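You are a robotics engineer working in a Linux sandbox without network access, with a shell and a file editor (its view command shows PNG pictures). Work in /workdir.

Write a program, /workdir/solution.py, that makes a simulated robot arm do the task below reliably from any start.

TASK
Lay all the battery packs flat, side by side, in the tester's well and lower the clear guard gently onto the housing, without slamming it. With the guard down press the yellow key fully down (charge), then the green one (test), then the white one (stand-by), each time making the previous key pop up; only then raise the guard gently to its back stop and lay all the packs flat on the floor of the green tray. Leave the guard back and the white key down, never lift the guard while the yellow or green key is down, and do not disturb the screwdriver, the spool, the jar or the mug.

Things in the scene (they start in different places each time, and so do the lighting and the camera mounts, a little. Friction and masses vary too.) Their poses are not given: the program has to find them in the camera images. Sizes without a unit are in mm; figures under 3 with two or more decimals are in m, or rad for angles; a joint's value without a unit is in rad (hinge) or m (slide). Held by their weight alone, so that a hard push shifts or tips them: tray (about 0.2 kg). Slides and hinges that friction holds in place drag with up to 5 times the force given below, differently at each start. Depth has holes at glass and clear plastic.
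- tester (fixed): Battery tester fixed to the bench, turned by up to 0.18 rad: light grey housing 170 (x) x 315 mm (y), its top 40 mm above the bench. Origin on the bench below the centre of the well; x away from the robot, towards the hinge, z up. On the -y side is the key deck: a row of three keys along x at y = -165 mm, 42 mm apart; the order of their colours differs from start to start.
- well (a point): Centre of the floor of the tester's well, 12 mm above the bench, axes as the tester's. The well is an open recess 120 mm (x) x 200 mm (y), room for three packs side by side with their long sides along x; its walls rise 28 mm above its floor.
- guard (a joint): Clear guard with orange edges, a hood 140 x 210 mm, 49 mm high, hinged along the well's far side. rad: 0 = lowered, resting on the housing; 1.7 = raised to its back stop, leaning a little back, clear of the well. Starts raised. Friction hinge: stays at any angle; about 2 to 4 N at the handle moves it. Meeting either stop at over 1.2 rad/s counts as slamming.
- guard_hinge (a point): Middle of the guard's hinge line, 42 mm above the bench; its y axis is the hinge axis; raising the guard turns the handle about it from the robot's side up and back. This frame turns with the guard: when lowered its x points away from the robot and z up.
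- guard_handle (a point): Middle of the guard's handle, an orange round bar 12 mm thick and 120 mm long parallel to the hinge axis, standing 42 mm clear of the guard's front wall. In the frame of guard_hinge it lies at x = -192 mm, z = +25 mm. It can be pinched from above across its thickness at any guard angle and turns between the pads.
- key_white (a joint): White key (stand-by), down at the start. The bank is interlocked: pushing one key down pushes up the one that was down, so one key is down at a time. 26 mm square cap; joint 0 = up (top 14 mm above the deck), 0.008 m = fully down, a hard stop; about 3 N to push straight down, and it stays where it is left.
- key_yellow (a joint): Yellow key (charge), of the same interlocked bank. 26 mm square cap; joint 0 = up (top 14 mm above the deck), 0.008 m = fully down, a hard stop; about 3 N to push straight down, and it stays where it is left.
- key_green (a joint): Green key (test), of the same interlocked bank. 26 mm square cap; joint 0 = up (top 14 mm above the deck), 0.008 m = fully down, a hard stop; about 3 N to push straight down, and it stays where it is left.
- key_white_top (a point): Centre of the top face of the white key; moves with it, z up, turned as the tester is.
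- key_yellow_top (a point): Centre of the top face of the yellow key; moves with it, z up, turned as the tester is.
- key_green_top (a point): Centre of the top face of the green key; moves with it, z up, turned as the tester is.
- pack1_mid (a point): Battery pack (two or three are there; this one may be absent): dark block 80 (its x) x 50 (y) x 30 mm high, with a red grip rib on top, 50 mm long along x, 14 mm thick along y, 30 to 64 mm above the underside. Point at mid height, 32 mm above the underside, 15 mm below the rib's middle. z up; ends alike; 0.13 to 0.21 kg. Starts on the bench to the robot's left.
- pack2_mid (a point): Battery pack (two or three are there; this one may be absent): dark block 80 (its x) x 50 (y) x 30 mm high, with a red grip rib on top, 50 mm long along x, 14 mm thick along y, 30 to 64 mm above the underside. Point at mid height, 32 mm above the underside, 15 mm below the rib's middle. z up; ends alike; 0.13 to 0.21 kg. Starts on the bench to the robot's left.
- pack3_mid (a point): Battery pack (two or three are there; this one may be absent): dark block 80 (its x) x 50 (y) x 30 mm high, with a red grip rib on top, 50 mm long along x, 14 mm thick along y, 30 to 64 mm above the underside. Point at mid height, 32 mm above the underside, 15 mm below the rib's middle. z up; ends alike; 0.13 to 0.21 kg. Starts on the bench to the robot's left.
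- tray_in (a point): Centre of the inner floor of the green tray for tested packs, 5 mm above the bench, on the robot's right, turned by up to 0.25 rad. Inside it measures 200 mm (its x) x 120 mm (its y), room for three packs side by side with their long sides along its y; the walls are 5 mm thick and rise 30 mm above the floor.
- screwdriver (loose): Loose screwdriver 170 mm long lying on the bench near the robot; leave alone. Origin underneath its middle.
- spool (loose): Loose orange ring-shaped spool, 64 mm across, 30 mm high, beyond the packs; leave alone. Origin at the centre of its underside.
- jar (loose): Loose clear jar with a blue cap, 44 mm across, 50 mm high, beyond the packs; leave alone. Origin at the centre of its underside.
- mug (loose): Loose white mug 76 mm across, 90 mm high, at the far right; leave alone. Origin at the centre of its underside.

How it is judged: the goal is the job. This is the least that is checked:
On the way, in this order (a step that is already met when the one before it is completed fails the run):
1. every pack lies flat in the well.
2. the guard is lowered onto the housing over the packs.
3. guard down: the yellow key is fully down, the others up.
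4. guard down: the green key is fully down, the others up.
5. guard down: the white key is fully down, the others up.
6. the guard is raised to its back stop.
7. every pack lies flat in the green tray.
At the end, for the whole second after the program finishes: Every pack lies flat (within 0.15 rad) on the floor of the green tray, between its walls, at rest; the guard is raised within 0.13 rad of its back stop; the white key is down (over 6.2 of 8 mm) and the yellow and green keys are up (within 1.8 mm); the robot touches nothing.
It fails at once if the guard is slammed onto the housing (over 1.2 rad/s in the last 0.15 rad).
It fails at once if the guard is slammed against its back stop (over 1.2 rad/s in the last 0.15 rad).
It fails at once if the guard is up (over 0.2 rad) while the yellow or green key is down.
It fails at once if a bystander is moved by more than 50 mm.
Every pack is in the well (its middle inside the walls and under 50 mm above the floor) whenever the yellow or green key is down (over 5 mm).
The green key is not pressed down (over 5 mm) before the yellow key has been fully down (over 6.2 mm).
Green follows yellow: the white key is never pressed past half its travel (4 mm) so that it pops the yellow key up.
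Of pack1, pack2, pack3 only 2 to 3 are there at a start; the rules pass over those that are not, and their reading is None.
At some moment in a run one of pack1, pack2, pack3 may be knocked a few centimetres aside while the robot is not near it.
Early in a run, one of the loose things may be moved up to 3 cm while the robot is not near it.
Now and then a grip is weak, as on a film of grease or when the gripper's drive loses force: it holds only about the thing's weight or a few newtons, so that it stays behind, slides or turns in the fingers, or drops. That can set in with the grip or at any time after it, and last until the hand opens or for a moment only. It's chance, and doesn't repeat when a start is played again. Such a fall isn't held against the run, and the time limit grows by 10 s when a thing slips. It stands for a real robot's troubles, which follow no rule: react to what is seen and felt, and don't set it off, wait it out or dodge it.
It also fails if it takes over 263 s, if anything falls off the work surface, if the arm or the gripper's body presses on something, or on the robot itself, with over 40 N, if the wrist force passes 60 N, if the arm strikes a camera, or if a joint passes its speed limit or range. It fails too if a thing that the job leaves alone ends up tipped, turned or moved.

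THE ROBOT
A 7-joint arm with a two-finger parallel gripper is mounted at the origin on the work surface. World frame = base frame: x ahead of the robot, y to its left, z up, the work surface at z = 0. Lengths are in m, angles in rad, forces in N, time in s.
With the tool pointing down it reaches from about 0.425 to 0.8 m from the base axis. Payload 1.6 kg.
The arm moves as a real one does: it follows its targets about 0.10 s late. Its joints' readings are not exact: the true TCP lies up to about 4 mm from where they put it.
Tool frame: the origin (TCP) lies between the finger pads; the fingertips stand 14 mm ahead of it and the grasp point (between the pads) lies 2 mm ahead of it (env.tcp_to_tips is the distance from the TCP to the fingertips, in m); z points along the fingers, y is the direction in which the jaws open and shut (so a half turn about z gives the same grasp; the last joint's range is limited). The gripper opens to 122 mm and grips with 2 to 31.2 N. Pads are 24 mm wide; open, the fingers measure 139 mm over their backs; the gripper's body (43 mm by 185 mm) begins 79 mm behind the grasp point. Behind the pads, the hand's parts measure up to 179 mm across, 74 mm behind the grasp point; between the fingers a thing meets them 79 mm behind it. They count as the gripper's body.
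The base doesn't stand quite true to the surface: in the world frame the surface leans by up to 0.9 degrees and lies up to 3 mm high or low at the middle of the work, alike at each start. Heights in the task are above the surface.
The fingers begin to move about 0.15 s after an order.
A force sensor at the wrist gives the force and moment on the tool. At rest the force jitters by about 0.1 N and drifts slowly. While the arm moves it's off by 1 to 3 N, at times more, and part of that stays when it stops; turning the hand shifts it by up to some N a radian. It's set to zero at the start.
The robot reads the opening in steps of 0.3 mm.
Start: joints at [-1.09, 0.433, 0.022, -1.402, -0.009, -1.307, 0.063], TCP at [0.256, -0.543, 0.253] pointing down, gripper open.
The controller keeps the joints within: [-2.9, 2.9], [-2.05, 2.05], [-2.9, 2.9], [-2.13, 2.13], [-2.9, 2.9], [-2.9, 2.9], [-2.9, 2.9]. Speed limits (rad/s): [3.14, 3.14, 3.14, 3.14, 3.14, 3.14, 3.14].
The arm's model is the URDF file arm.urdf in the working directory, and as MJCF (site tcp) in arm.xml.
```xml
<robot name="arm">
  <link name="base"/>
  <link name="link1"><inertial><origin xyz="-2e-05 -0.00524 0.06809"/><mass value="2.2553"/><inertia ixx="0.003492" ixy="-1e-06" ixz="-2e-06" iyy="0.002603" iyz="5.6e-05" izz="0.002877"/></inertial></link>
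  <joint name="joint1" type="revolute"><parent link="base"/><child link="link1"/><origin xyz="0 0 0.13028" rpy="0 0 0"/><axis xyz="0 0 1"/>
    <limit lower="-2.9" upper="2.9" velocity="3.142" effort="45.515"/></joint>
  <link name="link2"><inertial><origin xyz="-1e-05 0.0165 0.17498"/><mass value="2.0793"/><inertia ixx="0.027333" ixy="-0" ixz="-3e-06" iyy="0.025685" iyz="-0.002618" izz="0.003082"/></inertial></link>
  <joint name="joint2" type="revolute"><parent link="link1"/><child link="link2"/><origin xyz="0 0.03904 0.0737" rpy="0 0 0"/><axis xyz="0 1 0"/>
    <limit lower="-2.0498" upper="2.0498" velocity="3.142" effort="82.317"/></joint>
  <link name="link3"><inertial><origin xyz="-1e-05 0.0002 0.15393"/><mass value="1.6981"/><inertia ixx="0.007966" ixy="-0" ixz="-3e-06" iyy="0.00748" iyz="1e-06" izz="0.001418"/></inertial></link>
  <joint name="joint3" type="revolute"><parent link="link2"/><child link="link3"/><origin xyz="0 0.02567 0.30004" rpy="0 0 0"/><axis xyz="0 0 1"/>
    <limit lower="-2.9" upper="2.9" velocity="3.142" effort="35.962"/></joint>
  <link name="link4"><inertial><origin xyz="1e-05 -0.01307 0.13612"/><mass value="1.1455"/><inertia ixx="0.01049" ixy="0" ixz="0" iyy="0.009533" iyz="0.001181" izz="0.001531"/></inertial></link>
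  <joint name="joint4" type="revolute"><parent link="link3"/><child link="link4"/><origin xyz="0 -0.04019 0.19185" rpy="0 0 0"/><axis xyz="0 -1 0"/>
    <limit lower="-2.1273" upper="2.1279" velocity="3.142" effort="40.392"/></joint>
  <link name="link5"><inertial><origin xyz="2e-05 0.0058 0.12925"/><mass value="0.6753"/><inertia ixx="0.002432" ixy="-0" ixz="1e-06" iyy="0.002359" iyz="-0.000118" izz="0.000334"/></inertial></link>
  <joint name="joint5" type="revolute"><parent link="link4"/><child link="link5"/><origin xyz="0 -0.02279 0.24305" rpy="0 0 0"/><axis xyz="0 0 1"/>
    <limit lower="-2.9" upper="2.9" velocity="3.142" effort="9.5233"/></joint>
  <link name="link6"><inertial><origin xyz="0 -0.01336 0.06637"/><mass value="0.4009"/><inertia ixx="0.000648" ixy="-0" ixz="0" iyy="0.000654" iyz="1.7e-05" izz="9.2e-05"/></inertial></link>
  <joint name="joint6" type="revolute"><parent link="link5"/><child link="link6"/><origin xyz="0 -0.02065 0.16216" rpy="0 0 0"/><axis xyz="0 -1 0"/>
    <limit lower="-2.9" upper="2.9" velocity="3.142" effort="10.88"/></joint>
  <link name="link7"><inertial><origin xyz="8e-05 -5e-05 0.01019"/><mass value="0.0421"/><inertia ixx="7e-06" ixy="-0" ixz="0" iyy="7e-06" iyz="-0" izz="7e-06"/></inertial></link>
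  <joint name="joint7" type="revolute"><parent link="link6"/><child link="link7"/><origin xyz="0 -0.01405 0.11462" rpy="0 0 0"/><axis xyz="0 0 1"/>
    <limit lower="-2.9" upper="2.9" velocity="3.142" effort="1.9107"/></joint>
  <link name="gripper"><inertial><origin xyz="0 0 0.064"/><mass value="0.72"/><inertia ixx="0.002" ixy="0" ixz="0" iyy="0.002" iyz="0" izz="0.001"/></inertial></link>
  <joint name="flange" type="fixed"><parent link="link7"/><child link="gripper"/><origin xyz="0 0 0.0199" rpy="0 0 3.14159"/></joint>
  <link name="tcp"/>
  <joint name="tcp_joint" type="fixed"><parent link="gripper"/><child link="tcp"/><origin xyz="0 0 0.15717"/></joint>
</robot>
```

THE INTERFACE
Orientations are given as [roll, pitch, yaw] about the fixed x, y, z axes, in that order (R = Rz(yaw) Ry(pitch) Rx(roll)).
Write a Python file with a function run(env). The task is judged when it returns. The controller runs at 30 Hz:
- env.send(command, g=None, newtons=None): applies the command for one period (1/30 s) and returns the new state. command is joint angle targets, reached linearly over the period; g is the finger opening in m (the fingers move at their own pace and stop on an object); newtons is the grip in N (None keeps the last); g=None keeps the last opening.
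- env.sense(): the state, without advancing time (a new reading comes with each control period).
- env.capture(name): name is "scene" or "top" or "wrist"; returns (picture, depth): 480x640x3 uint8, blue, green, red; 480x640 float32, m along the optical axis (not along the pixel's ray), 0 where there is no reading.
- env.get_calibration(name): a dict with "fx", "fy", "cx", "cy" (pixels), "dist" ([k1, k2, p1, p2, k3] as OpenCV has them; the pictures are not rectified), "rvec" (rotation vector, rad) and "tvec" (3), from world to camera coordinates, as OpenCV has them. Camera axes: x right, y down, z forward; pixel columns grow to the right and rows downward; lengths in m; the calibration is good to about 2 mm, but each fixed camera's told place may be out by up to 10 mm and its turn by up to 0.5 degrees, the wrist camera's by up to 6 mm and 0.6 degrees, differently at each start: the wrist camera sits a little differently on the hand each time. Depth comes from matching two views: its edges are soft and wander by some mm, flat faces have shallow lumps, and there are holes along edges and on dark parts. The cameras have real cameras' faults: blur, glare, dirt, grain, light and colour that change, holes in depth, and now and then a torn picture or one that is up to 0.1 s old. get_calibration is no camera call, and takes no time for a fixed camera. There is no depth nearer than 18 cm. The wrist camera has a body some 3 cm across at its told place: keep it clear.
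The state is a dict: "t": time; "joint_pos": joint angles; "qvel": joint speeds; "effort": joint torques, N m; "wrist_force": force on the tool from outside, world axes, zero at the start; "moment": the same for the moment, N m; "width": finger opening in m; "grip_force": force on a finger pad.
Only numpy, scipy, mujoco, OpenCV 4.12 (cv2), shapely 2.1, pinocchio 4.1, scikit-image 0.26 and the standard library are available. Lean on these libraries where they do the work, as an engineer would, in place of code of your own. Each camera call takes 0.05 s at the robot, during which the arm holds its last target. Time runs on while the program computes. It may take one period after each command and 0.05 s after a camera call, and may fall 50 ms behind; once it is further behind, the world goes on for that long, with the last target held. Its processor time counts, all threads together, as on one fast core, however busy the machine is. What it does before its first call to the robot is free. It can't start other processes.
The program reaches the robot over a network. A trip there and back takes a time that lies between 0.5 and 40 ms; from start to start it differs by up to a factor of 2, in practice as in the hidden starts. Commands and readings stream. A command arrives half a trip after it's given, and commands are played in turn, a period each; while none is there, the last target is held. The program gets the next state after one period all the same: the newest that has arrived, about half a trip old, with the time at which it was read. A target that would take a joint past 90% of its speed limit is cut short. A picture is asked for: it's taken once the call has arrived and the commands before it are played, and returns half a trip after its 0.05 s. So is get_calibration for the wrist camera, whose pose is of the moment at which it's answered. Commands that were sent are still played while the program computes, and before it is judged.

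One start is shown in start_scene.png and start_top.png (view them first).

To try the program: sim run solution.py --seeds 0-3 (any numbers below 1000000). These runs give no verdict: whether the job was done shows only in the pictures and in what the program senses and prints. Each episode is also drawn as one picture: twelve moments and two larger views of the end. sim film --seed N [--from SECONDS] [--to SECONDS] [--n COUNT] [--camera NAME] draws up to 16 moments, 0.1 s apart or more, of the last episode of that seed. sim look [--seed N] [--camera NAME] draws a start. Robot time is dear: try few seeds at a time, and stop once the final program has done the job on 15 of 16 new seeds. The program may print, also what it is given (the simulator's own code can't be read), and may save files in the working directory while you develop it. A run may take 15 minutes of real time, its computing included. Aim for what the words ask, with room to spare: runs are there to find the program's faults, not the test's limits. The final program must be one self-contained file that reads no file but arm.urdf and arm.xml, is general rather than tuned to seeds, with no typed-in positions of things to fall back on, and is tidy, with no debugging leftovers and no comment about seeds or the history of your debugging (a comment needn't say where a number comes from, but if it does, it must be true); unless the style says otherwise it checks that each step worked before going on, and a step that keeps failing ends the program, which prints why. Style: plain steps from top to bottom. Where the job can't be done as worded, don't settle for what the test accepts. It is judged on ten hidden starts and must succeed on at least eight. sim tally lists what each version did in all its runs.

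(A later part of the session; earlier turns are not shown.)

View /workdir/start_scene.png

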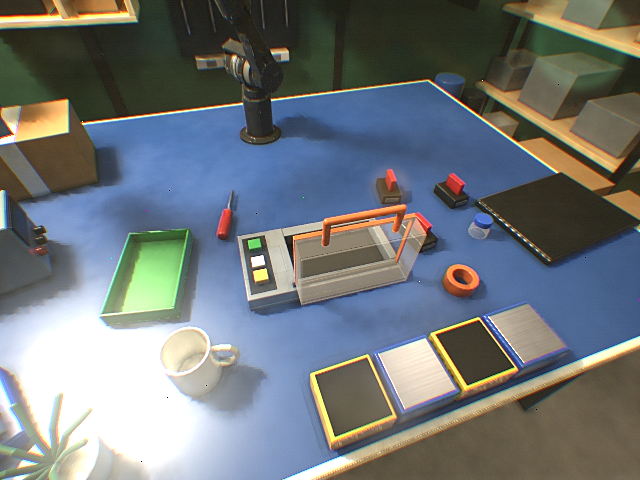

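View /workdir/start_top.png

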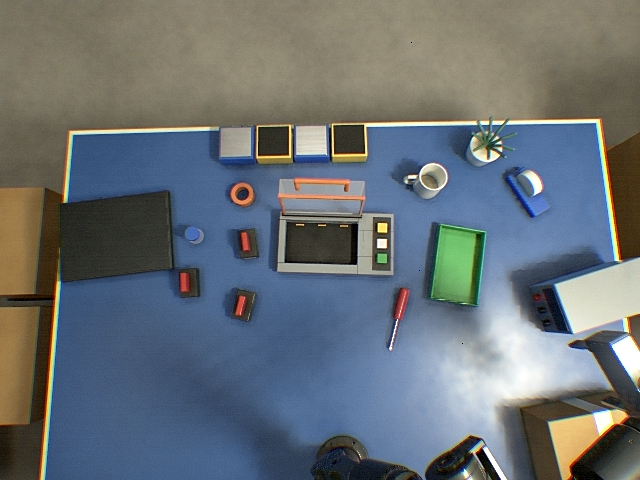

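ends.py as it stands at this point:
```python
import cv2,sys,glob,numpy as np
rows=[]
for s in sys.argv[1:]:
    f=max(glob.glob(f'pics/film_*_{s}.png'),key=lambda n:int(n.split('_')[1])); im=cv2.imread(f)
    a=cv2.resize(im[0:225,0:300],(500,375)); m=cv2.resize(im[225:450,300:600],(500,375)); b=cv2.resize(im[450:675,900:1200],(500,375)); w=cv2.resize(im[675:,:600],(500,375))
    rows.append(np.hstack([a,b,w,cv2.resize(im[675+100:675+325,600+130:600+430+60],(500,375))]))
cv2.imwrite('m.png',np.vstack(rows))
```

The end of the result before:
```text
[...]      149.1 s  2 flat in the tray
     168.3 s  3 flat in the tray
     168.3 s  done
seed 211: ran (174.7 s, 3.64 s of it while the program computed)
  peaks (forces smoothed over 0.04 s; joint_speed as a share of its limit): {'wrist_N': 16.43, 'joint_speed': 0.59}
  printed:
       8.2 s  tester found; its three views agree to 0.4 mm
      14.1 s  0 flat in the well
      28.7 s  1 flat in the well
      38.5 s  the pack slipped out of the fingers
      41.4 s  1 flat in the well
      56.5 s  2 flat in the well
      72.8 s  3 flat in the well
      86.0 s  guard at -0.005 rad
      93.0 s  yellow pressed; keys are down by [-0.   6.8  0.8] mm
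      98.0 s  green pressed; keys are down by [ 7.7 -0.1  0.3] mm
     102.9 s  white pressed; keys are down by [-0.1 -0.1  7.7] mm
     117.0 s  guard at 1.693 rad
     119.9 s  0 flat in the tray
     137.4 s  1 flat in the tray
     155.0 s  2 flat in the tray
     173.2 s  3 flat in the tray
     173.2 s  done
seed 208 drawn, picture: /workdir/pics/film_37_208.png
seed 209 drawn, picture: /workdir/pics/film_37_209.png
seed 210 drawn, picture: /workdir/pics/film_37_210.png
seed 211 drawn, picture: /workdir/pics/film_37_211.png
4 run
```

```bash
cd /workdir; sim run solution.py --seeds 212-215; sim film --seed 208 --from 28 --to 67 --n 16 --camera top; for b in "200 201 202 203" "204 205 206 207" "208 209 210 211" "212 213 214 215"; do python ends.py $b; mv m.png e_${b:0:3}.png; done; md5sum solution.py
```

View /workdir/e_200.png

View /workdir/e_204.png

View /workdir/e_208.png

View /workdir/e_212.png

```text
seed 212: ran (177.18 s, 4.86 s of it while the program computed)
  peaks (forces smoothed over 0.04 s; joint_speed as a share of its limit): {'wrist_N': 16.79, 'joint_speed': 0.58}
  printed:
       8.2 s  tester found; its three views agree to 0.5 mm
      14.0 s  0 flat in the well
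      22.2 s  the pack slipped out of the fingers
      25.0 s  0 flat in the well
      39.5 s  1 flat in the well
      55.3 s  2 flat in the well
      72.8 s  3 flat in the well
      86.5 s  guard at -0.006 rad
      93.8 s  yellow pressed; keys are down by [-0.   0.2  7.3] mm
      98.9 s  green pressed; keys are down by [ 7.6 -0.1 -0. ] mm
     104.0 s  white pressed; keys are down by [-0.   7.5 -0.1] mm
     118.2 s  guard at 1.695 rad
     120.9 s  0 flat in the tray
     139.3 s  1 flat in the tray
     156.9 s  2 flat in the tray
     175.6 s  3 flat in the tray
     175.6 s  done
seed 213: ran (167.98 s, 5.48 s of it while the program computed)
  peaks (forces smoothed over 0.04 s; joint_speed as a share of its limit): {'wrist_N': 16.66, 'joint_speed': 0.58}
  printed:
       8.3 s  tester found; its three views agree to 0.4 mm
      14.3 s  0 flat in the well
      29.9 s  1 flat in the well
      44.5 s  2 flat in the well
      61.4 s  3 flat in the well
      75.8 s  guard at -0.003 rad
      83.3 s  yellow pressed; keys are down by [7.5 0.  0.1] mm
      88.3 s  green pressed; keys are down by [0.1 7.6 0.1] mm
      93.3 s  white pressed; keys are down by [-0.   0.1  7.6] mm
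     107.6 s  guard at 1.693 rad
     110.5 s  0 flat in the tray
     128.7 s  1 flat in the tray
     146.9 s  2 flat in the tray
     165.9 s  3 flat in the tray
     165.9 s  done
seed 214: ran (181.92 s, 9.5 s of it while the program computed)
  peaks (forces smoothed over 0.04 s; joint_speed as a share of its limit): {'wrist_N': 16.83, 'joint_speed': 0.59}
  printed:
       8.1 s  tester found; its three views agree to 0.5 mm
      14.0 s  0 flat in the well
      29.8 s  1 flat in the well
      38.7 s  the pack slipped out of the fingers
      41.6 s  1 flat in the well
      55.4 s  2 flat in the well
      75.2 s  3 flat in the well
      89.2 s  guard at -0.005 rad
      96.4 s  yellow pressed; keys are down by [-0.   0.6  7.5] mm
     101.4 s  green pressed; keys are down by [7.5 0.3 0. ] mm
     106.1 s  white pressed; keys are down by [0.1 7.9 0. ] mm
     120.3 s  guard at 1.693 rad
     123.1 s  0 flat in the tray
     142.2 s  1 flat in the tray
     160.8 s  2 flat in the tray
     180.2 s  3 flat in the tray
     180.2 s  done
seed 215: ran (167.82 s, 5.88 s of it while the program computed)
  peaks (forces smoothed over 0.04 s; joint_speed as a share of its limit): {'wrist_N': 16.54, 'joint_speed': 0.58}
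  printed:
       8.6 s  tester found; its three views agree to 0.6 mm
      14.5 s  0 flat in the well
      29.8 s  1 flat in the well
      46.4 s  2 flat in the well
      64.5 s  3 flat in the well
      79.1 s  guard at -0.002 rad
      86.0 s  yellow pressed; keys are down by [0.  7.1 0.7] mm
      90.9 s  green pressed; keys are down by [ 7.5 -0.1  0.1] mm
      95.9 s  white pressed; keys are down by [-0.1 -0.1  7.6] mm
     110.2 s  guard at 1.692 rad
     112.8 s  0 flat in the tray
     129.8 s  1 flat in the tray
     147.8 s  2 flat in the tray
     166.2 s  3 flat in the tray
     166.2 s  done
seed 212 drawn, picture: /workdir/pics/film_41_212.png
seed 213 drawn, picture: /workdir/pics/film_41_213.png
seed 214 drawn, picture: /workdir/pics/film_41_214.png
seed 215 drawn, picture: /workdir/pics/film_41_215.png
4 run
picture: /workdir/pics/part_2_208.png
3332127d5c8b75f25722e3aace1cf93f  solution.py
```

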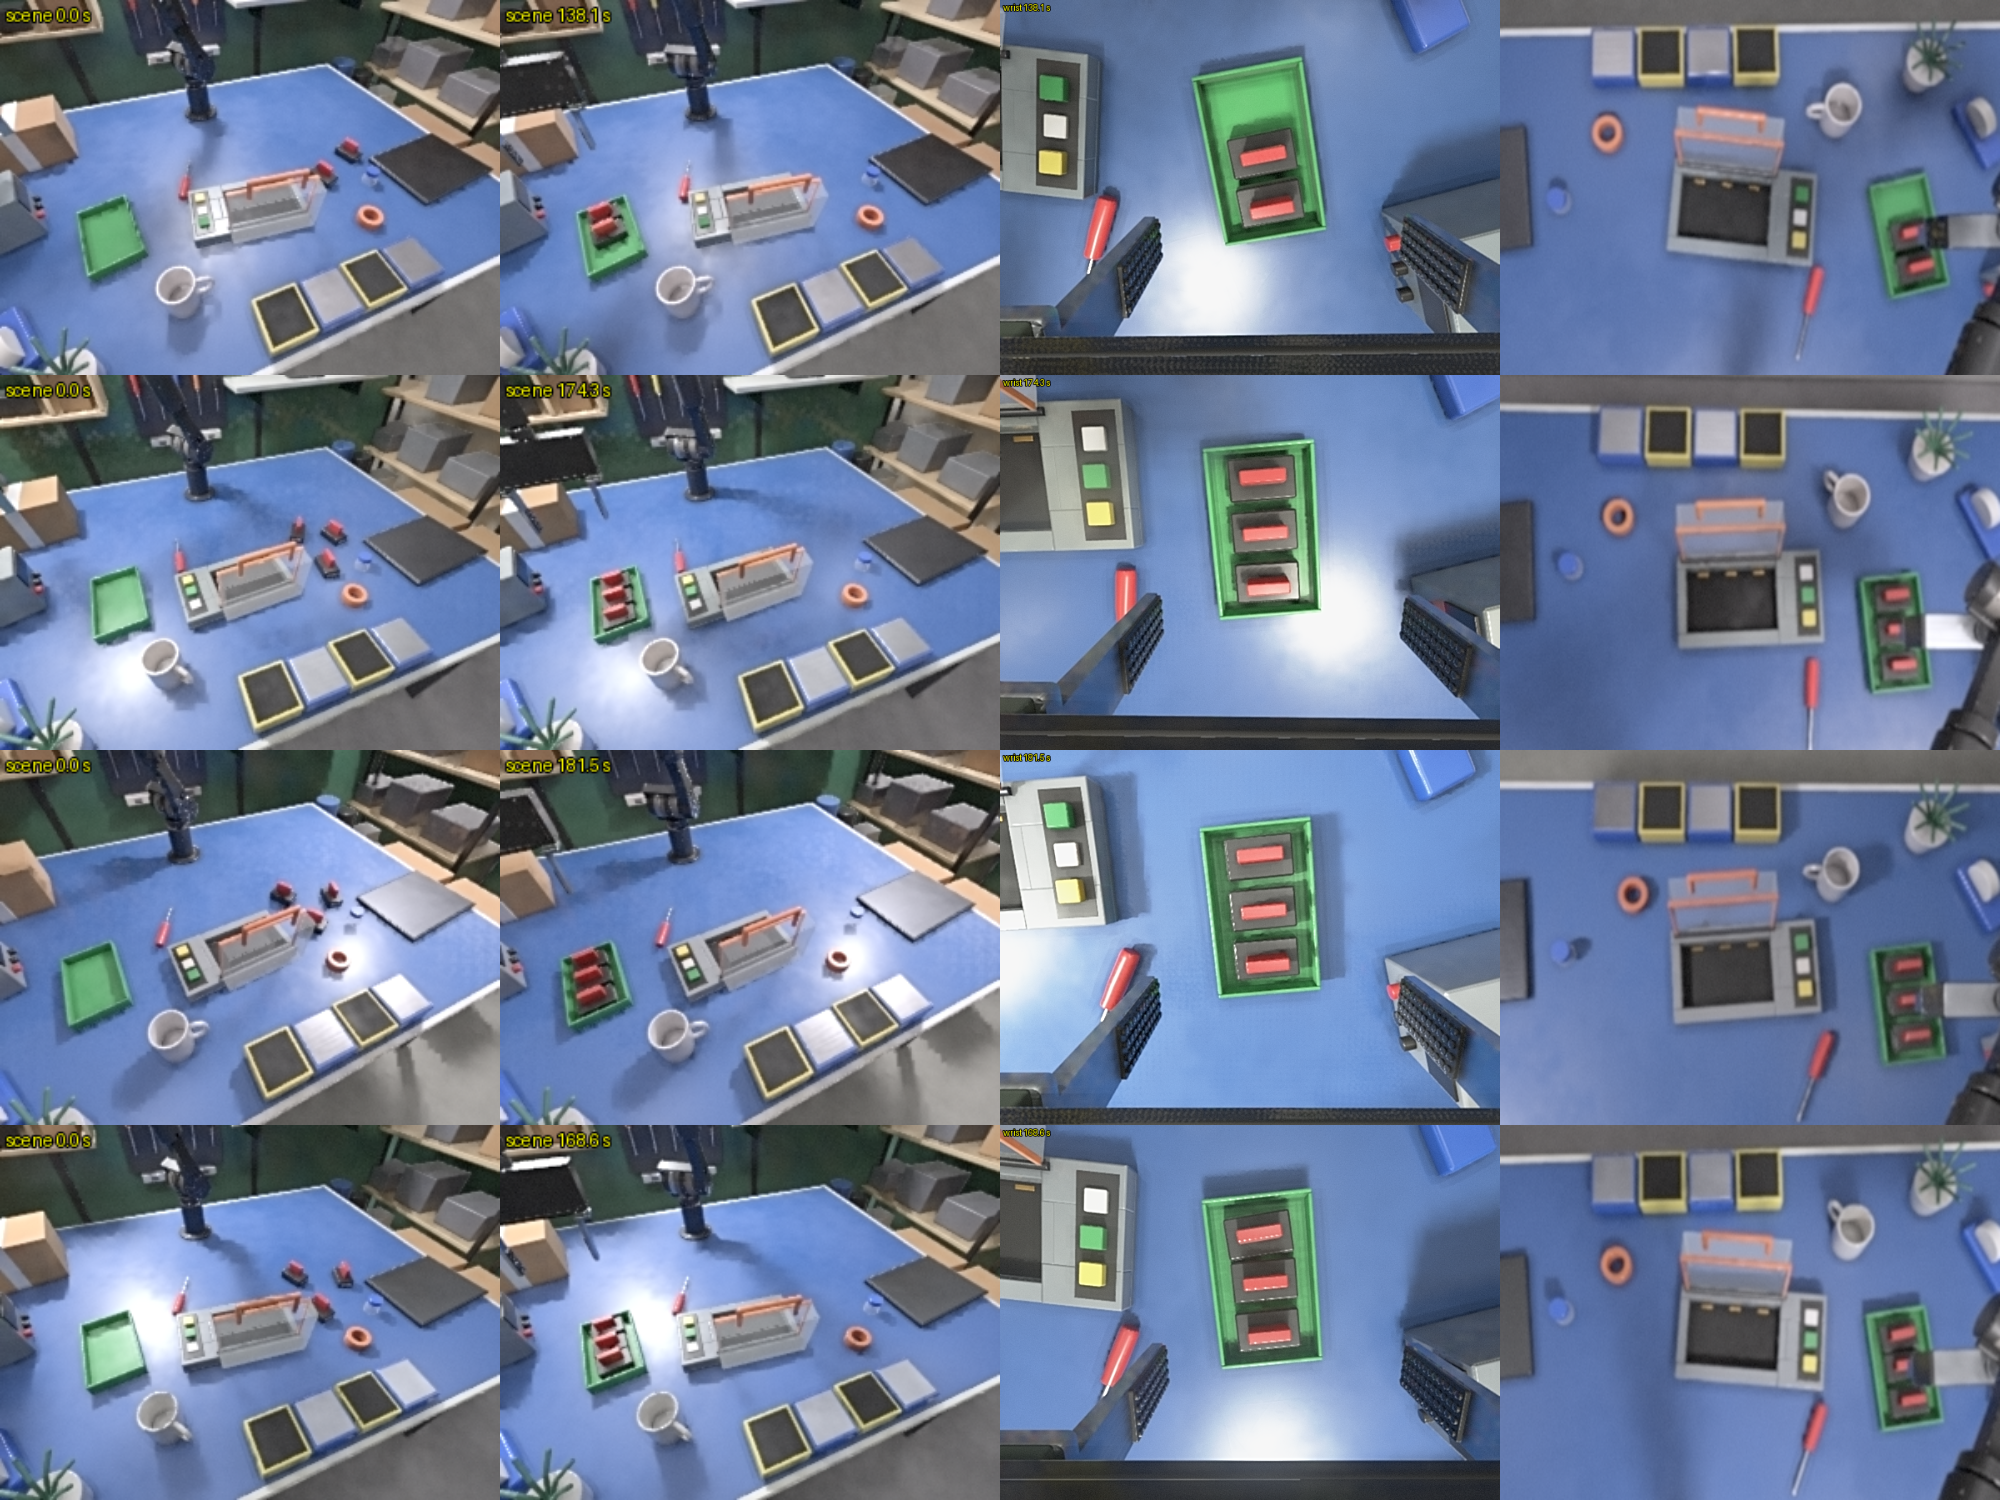

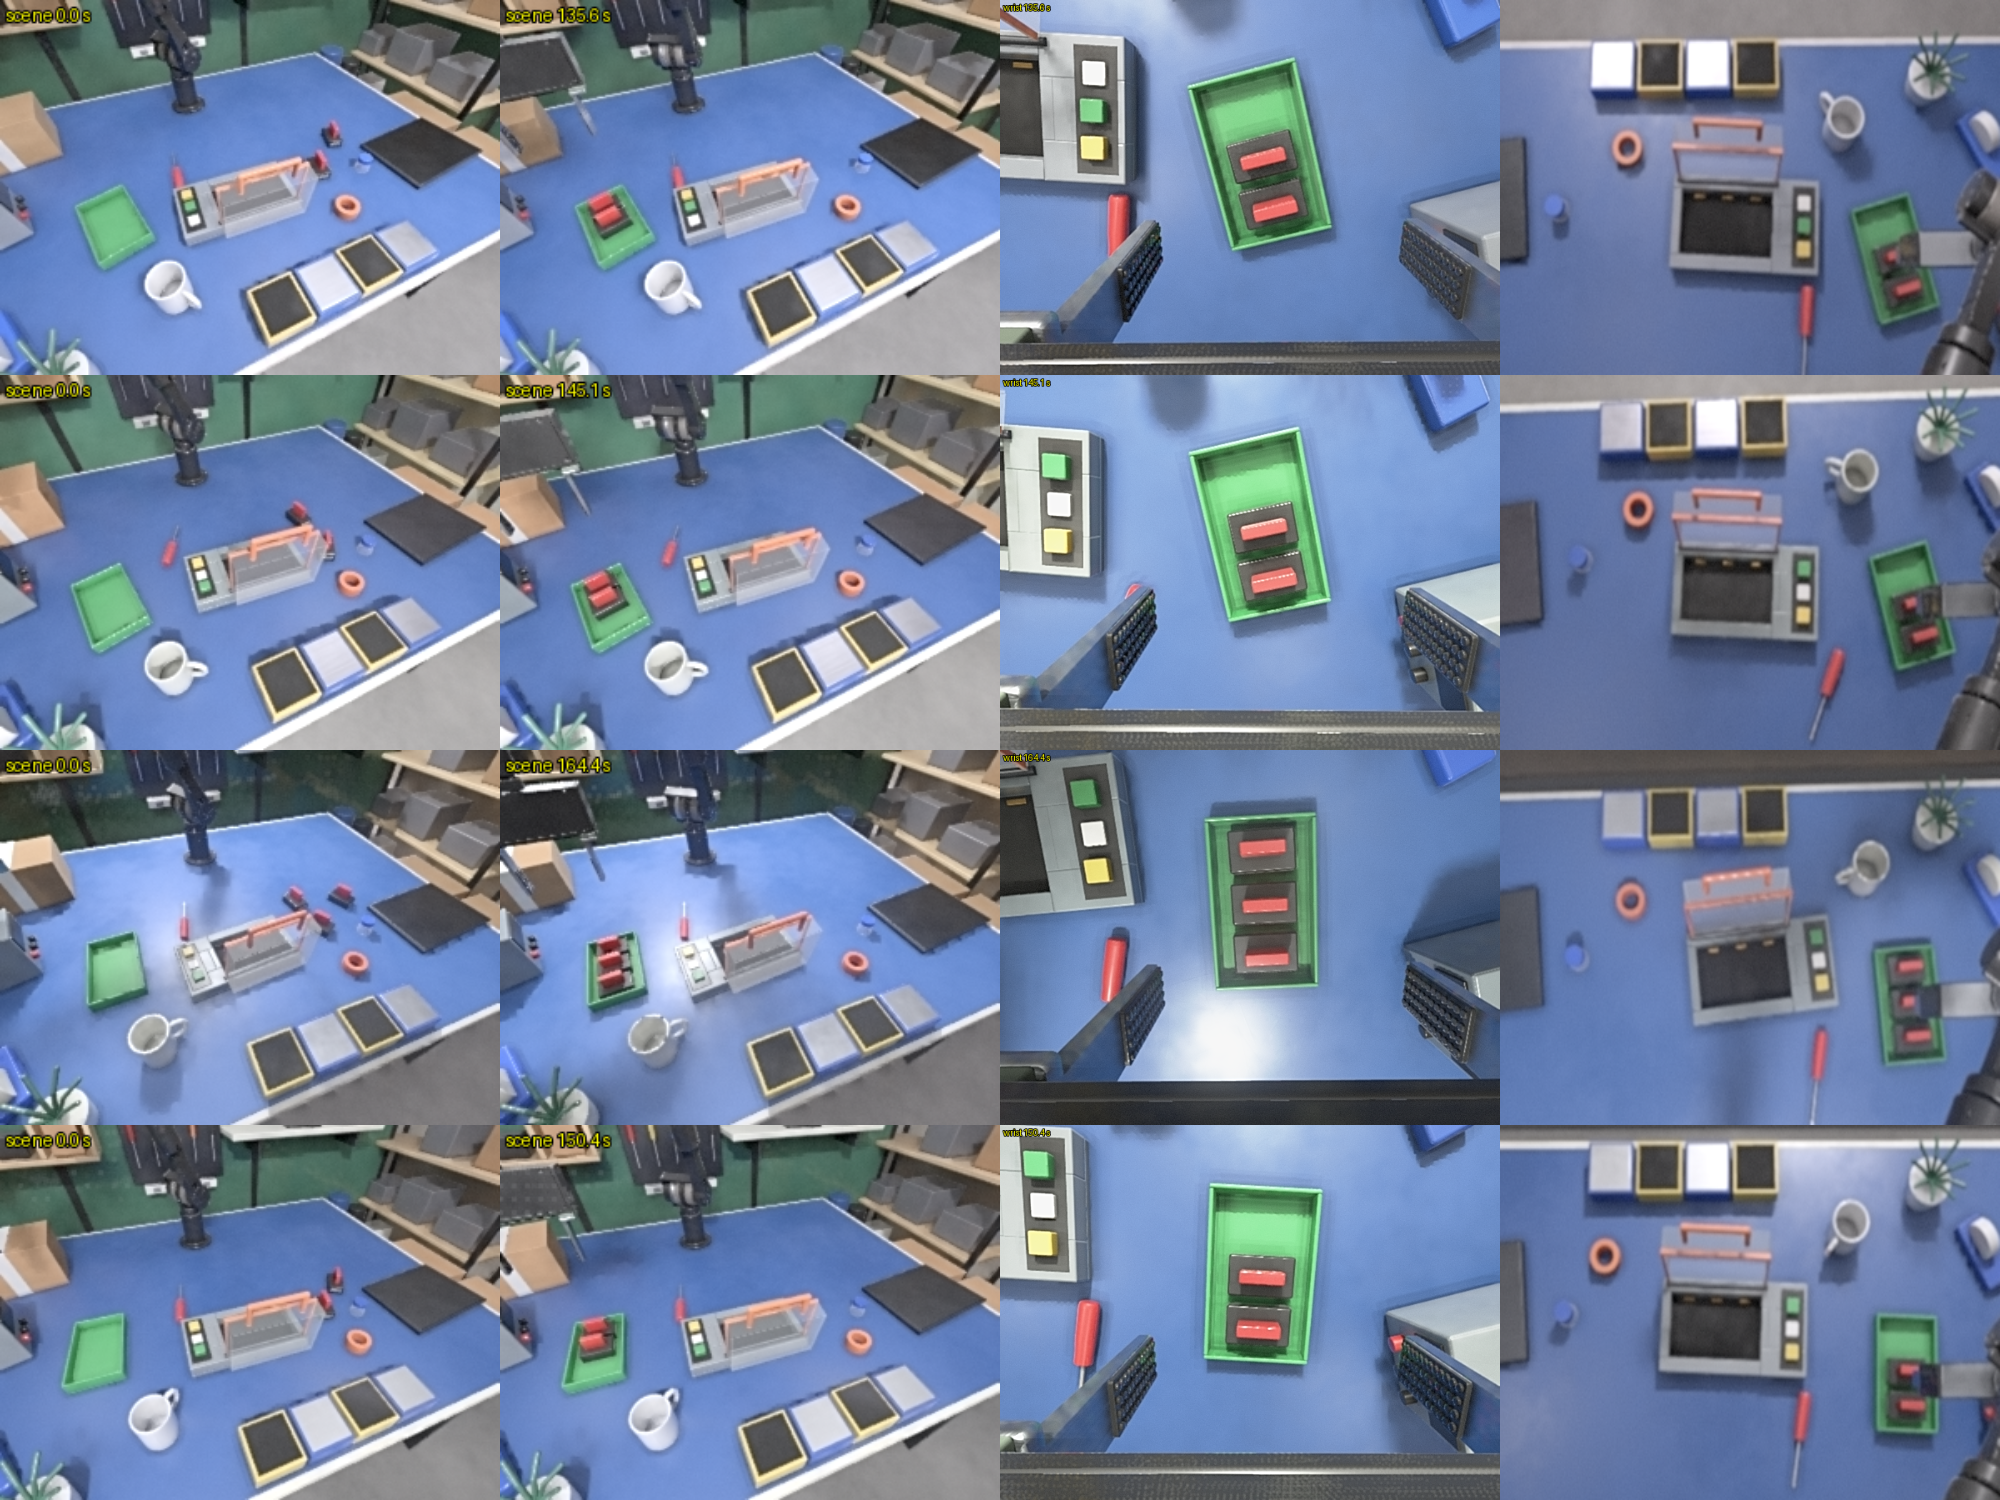

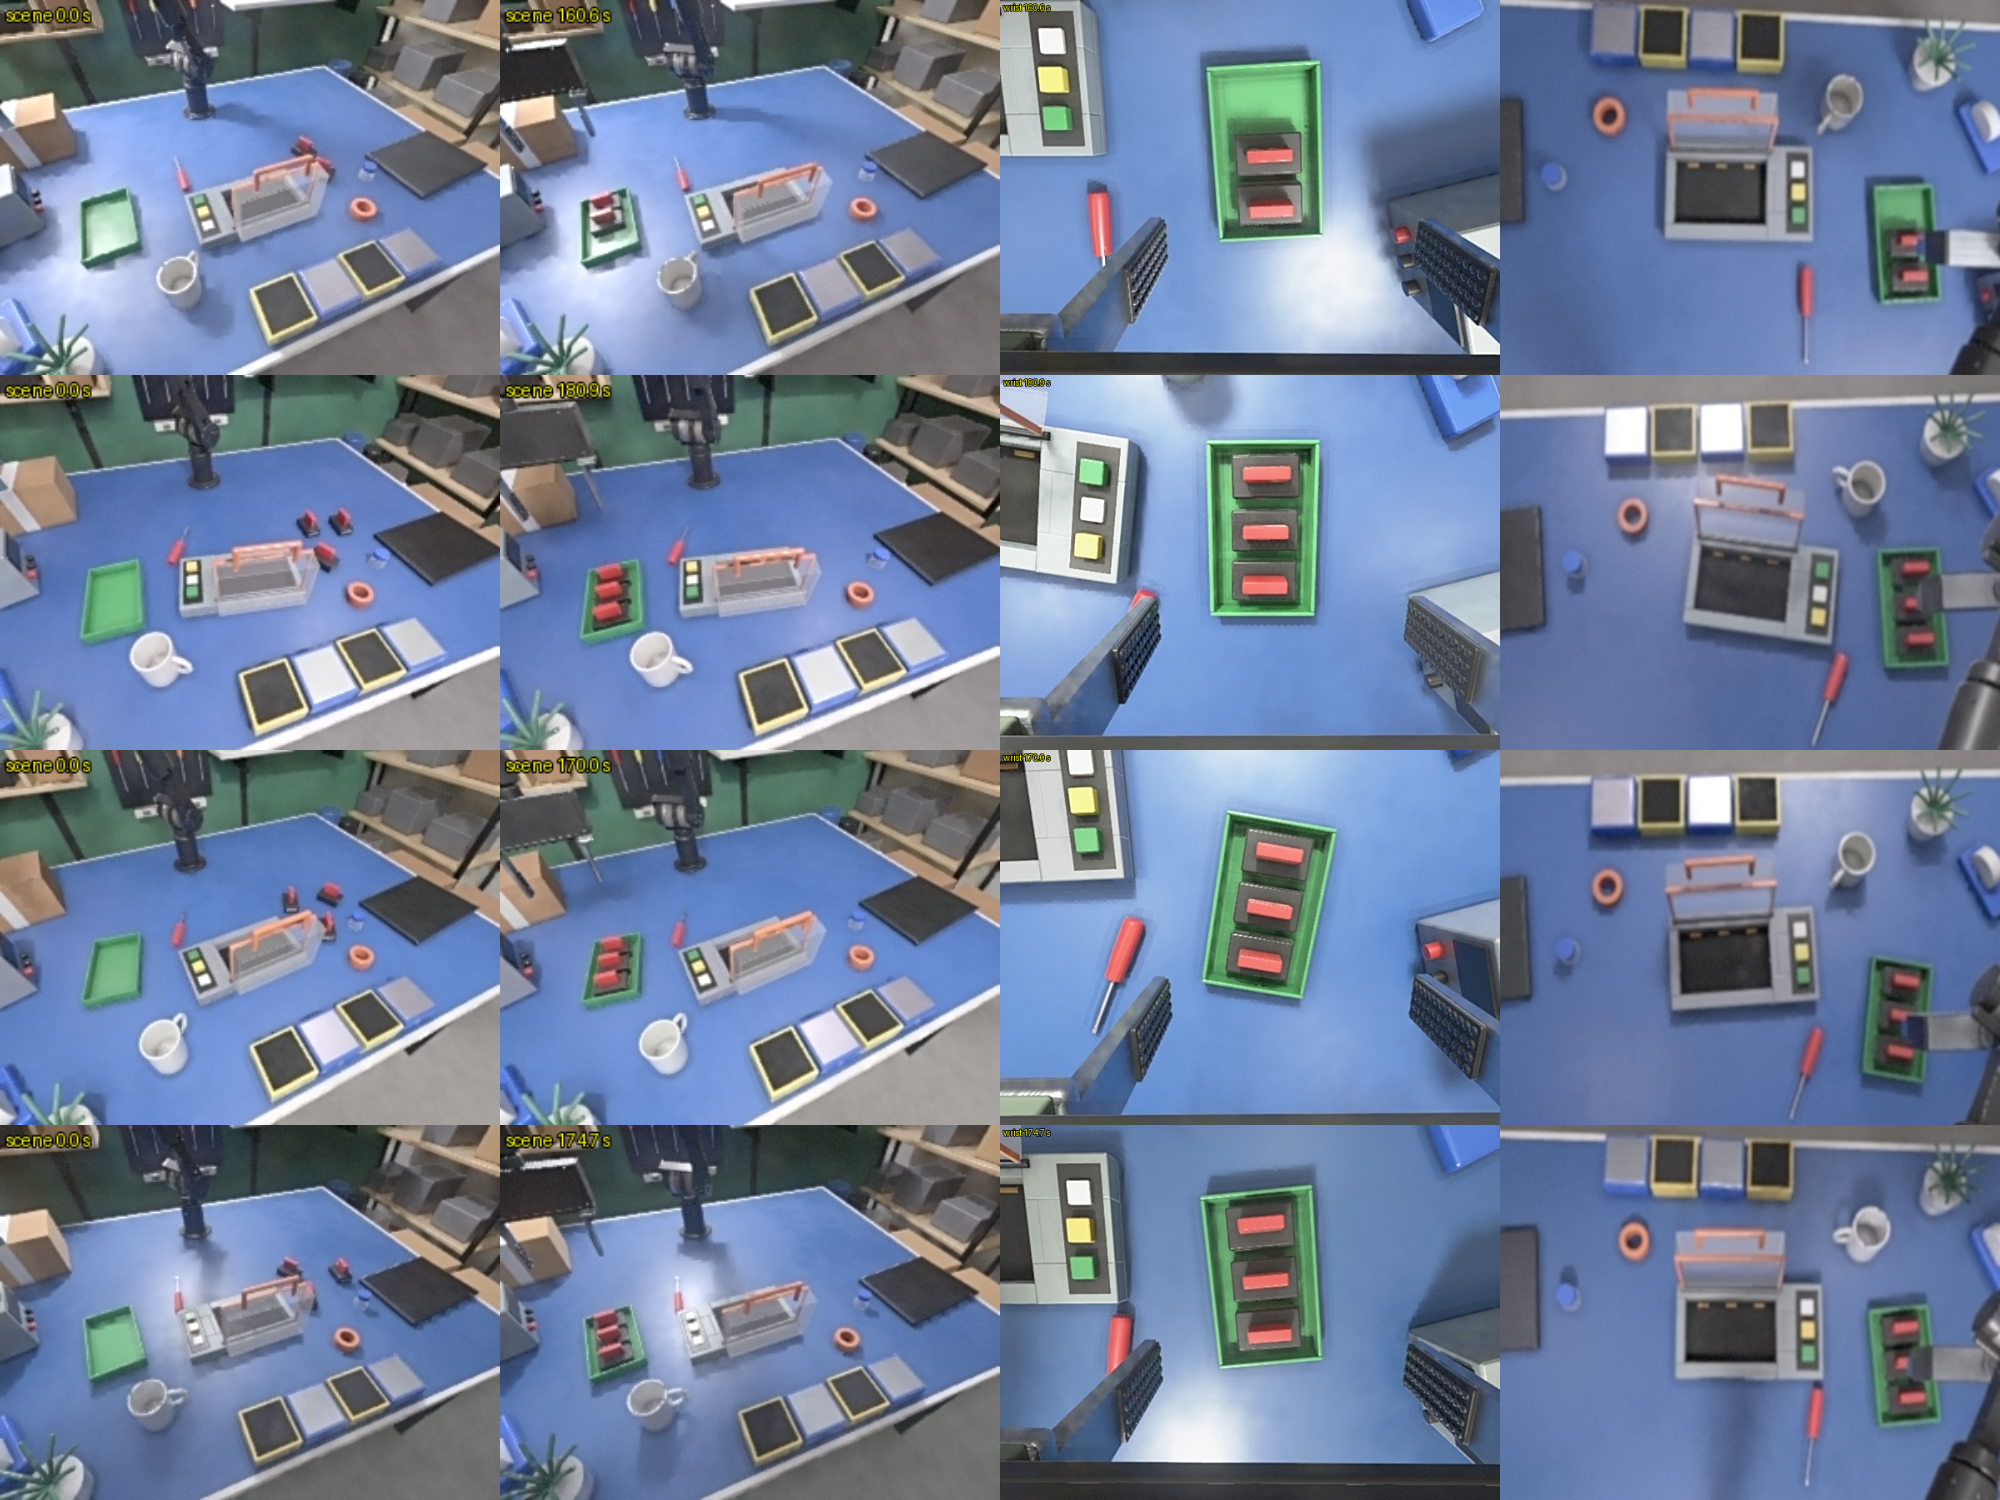

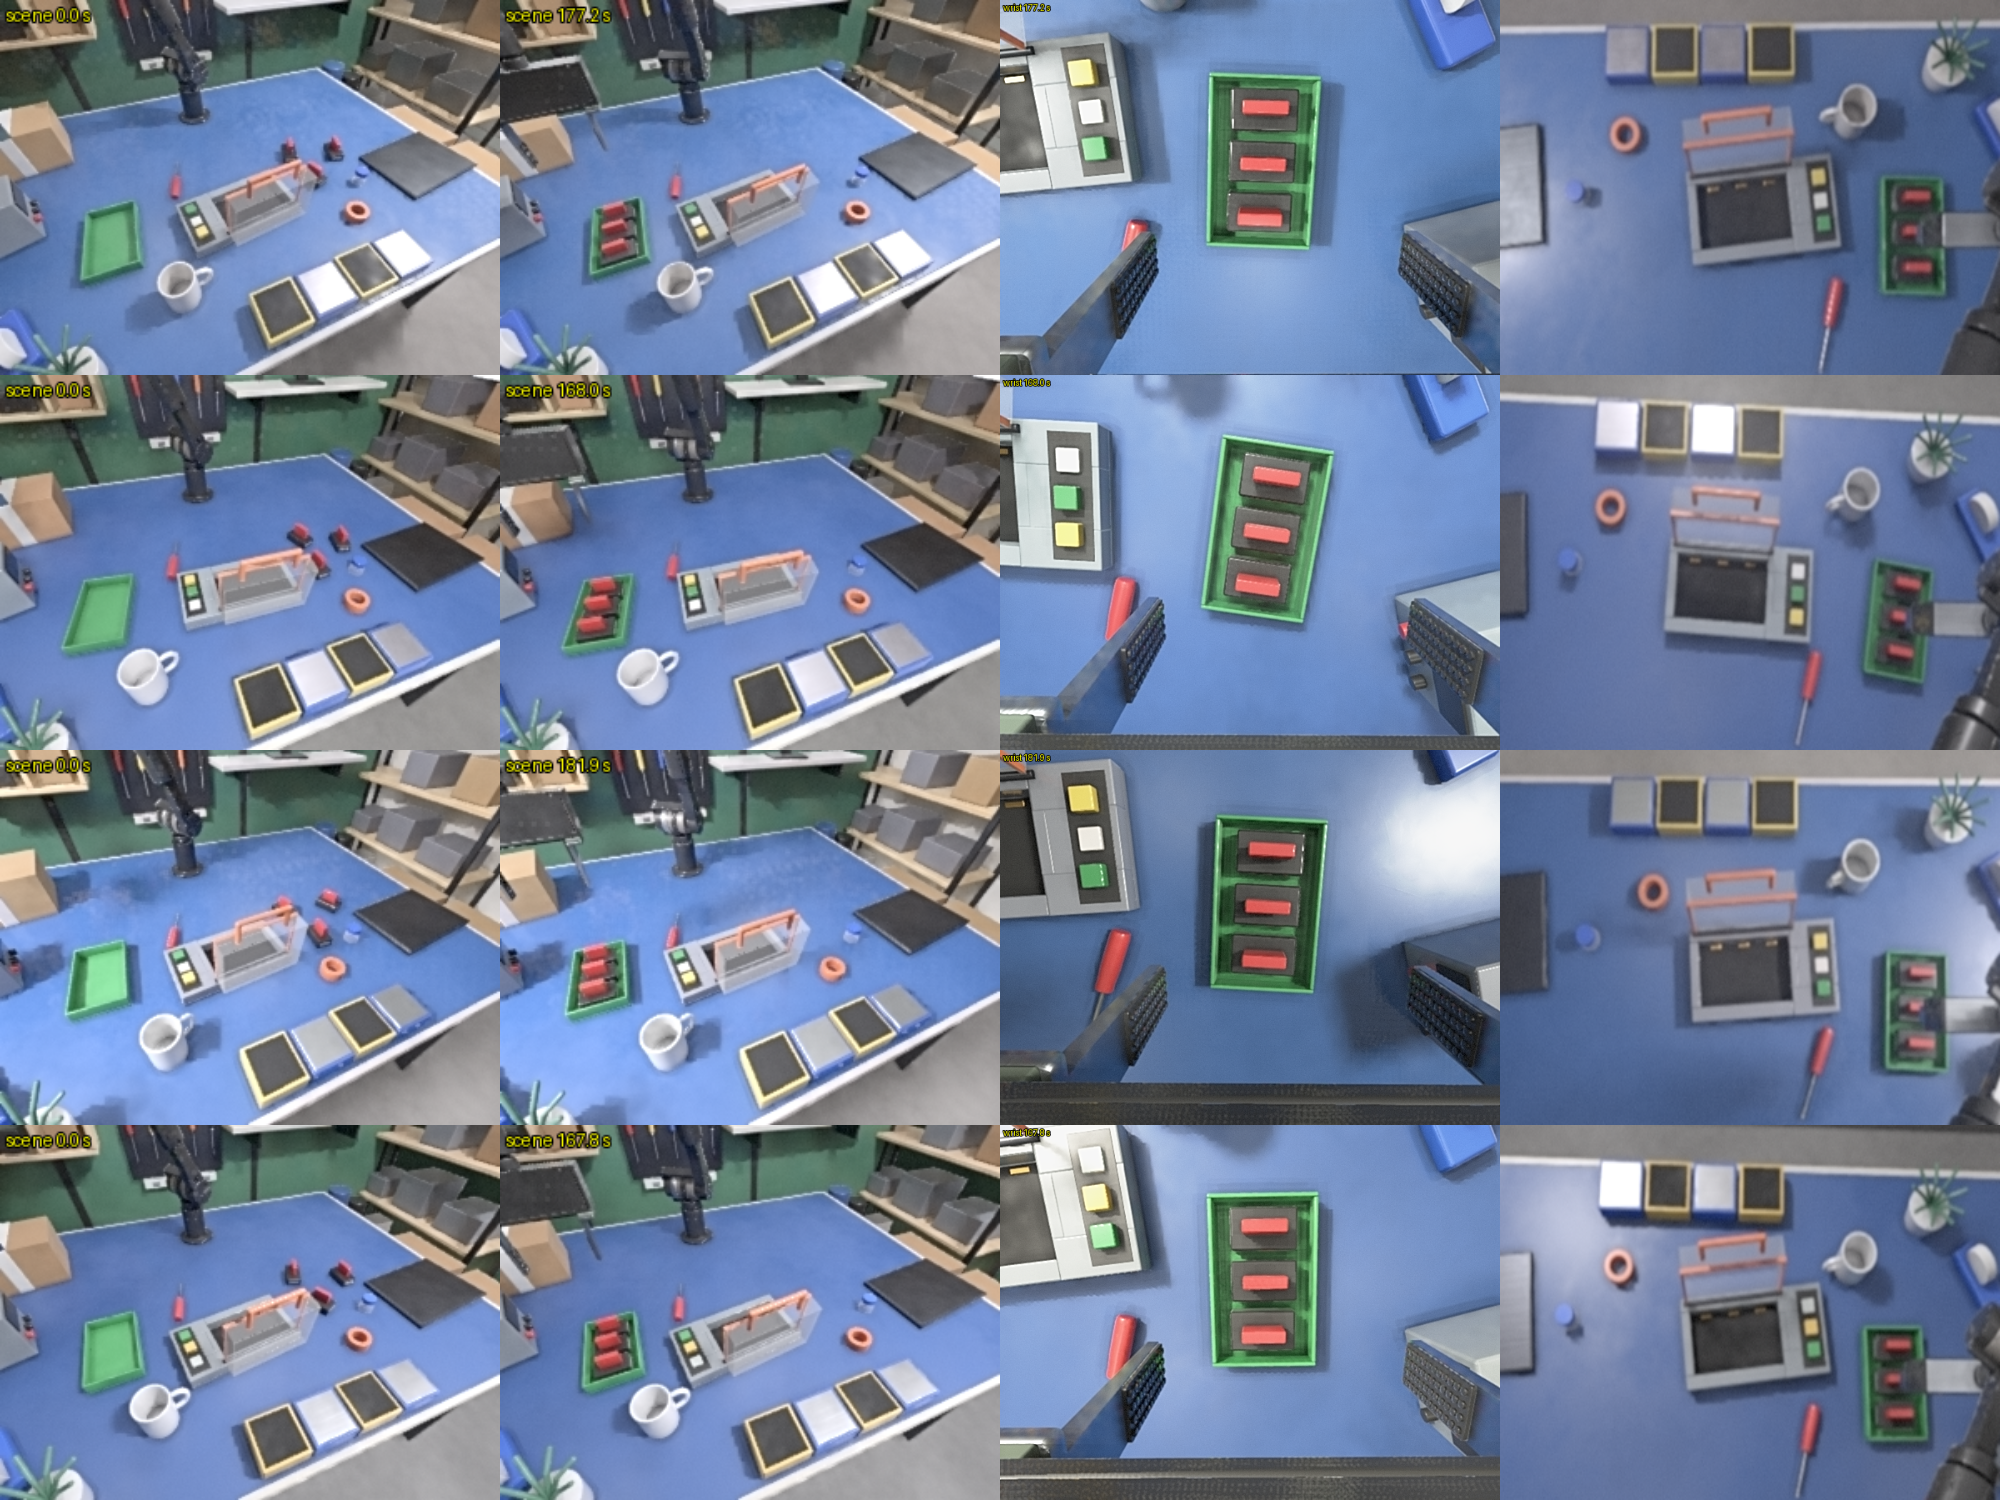

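```bash
cd /workdir; sim film --seed 212 --from 0 --to 30 --n 8 --camera top; sim tally | tail -20
```

View /workdir/pics/part_2_208.png

View /workdir/pics/film_41_212.png

```text
picture: /workdir/pics/part_3_212.png
versions 1-1: 1 runs
version 2, probe1.py: 3 runs, on seeds 2,5-6; peak wrist force 1 N, highest fall 0 mm, largest shift of a thing to be left alone 0 mm
version 3, dev.py: 1 runs, on seeds 1; peak wrist force 22 N, highest fall 0 mm, largest shift of a thing to be left alone 0 mm
version 4, dev.py: 4 runs, on seeds 2-5; peak wrist force 22 N, highest fall 0 mm, largest shift of a thing to be left alone 0 mm
version 5, devA.py: 2 runs, on seeds 2,7; peak wrist force 22 N, highest fall 33 mm, largest shift of a thing to be left alone 0 mm
version 6, devB.py: 2 runs, on seeds 4,8; peak wrist force 22 N, highest fall 35 mm, largest shift of a thing to be left alone 0 mm
version 7, devB.py: 2 runs, on seeds 4,8; peak wrist force 22 N, highest fall 40 mm, largest shift of a thing to be left alone 0 mm
version 8, devA.py: 2 runs, on seeds 2,7; peak wrist force 21 N, highest fall 38 mm, largest shift of a thing to be left alone 0 mm
version 9, devA.py: 2 runs, on seeds 2,7; peak wrist force 22 N, highest fall 30 mm, largest shift of a thing to be left alone 0 mm
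version 10, devC.py: 1 runs, on seeds 9; peak wrist force 21 N, highest fall 35 mm, largest shift of a thing to be left alone 0 mm
version 11, devB.py: 1 runs, on seeds 4; peak wrist force 21 N, highest fall 41 mm, largest shift of a thing to be left alone 0 mm
version 12, solution.py: 4 runs, on seeds 100-103; peak wrist force 17 N, highest fall 0 mm, largest shift of a thing to be left alone 0 mm
version 13, solution.py as it stands: 16 runs, on seeds 200-215; peak wrist force 17 N, highest fall 0 mm, largest shift of a thing to be left alone 0 mm
```

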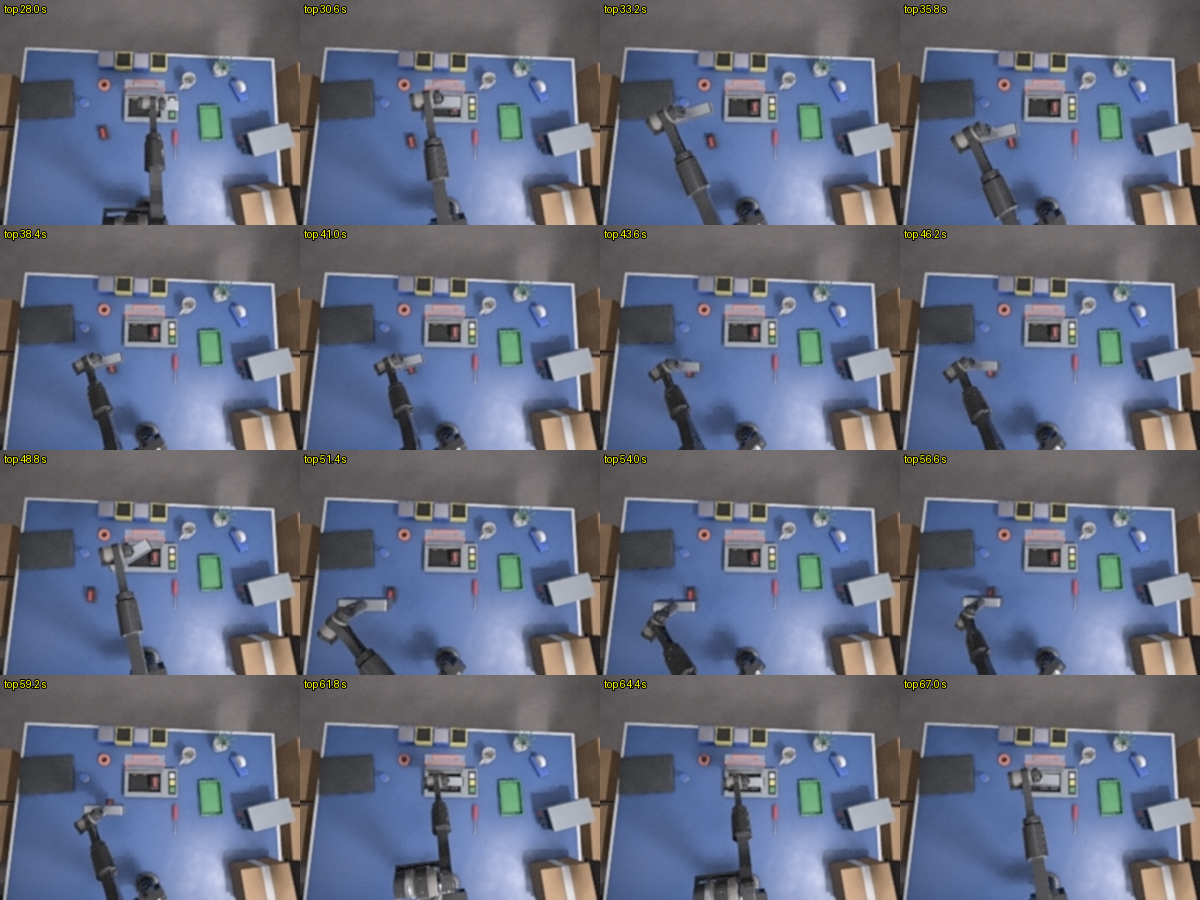

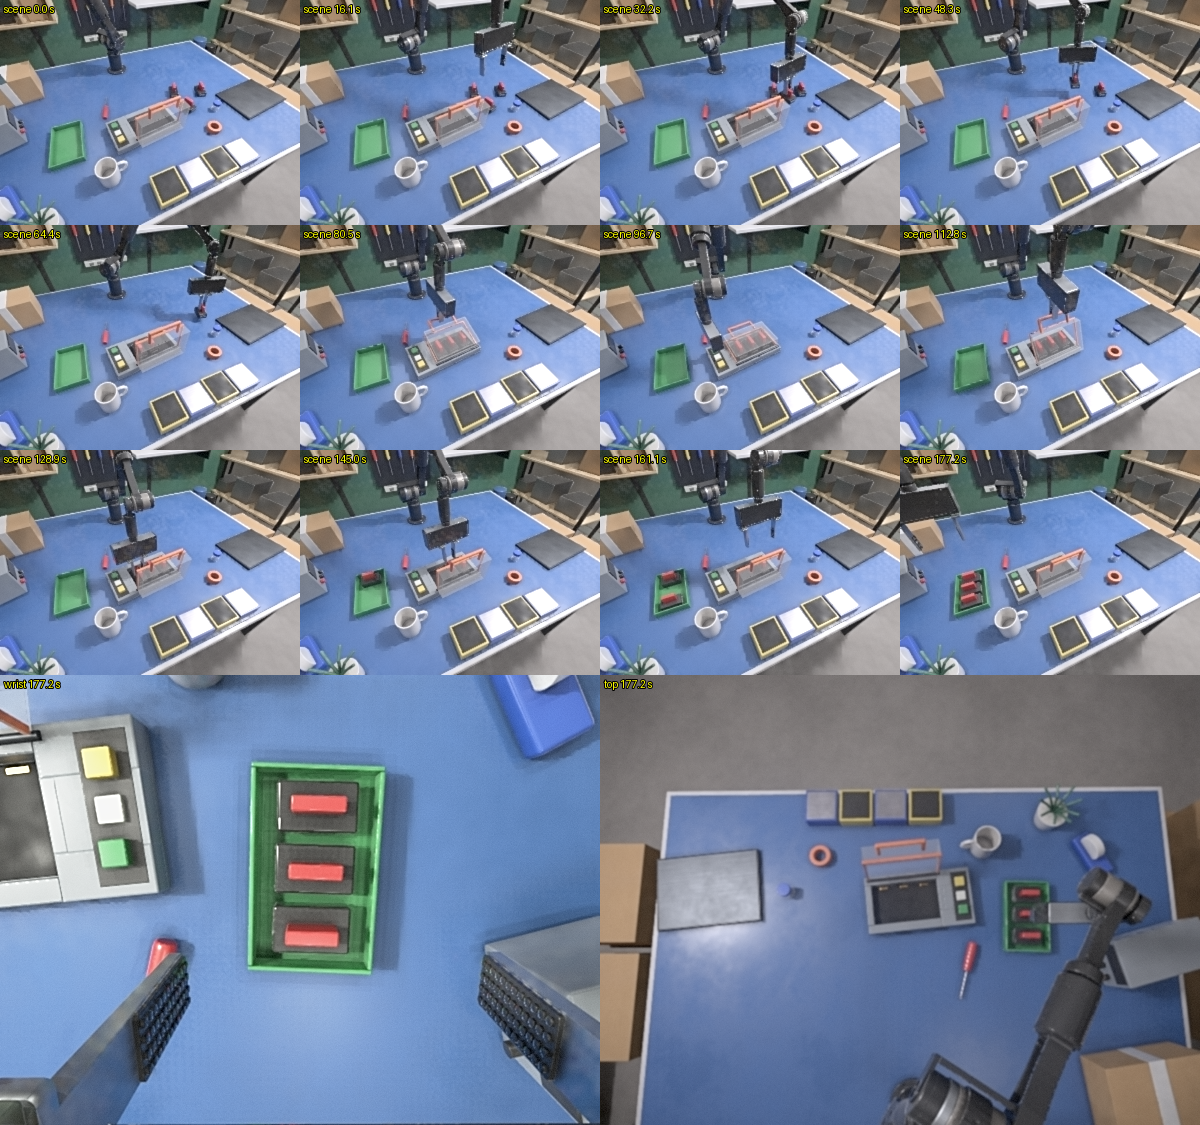

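```bash
cd /workdir; rm -rf data old __pycache__ dev*.py probe*.py a.py b.py c.py d.py dbg.py det.py ends.py g.py g2.py k.py off.py plot.py pt.py rescue.py v.py wrap.txt drops.txt out?.txt o0 o1 od m*.png p1.png p2.png p_*.png t?.png e_*.png; ls; md5sum solution.py
```

```text
arm.urdf
arm.xml
pics
solution.py
start_scene.png
start_top.png
3332127d5c8b75f25722e3aace1cf93f  solution.py
```

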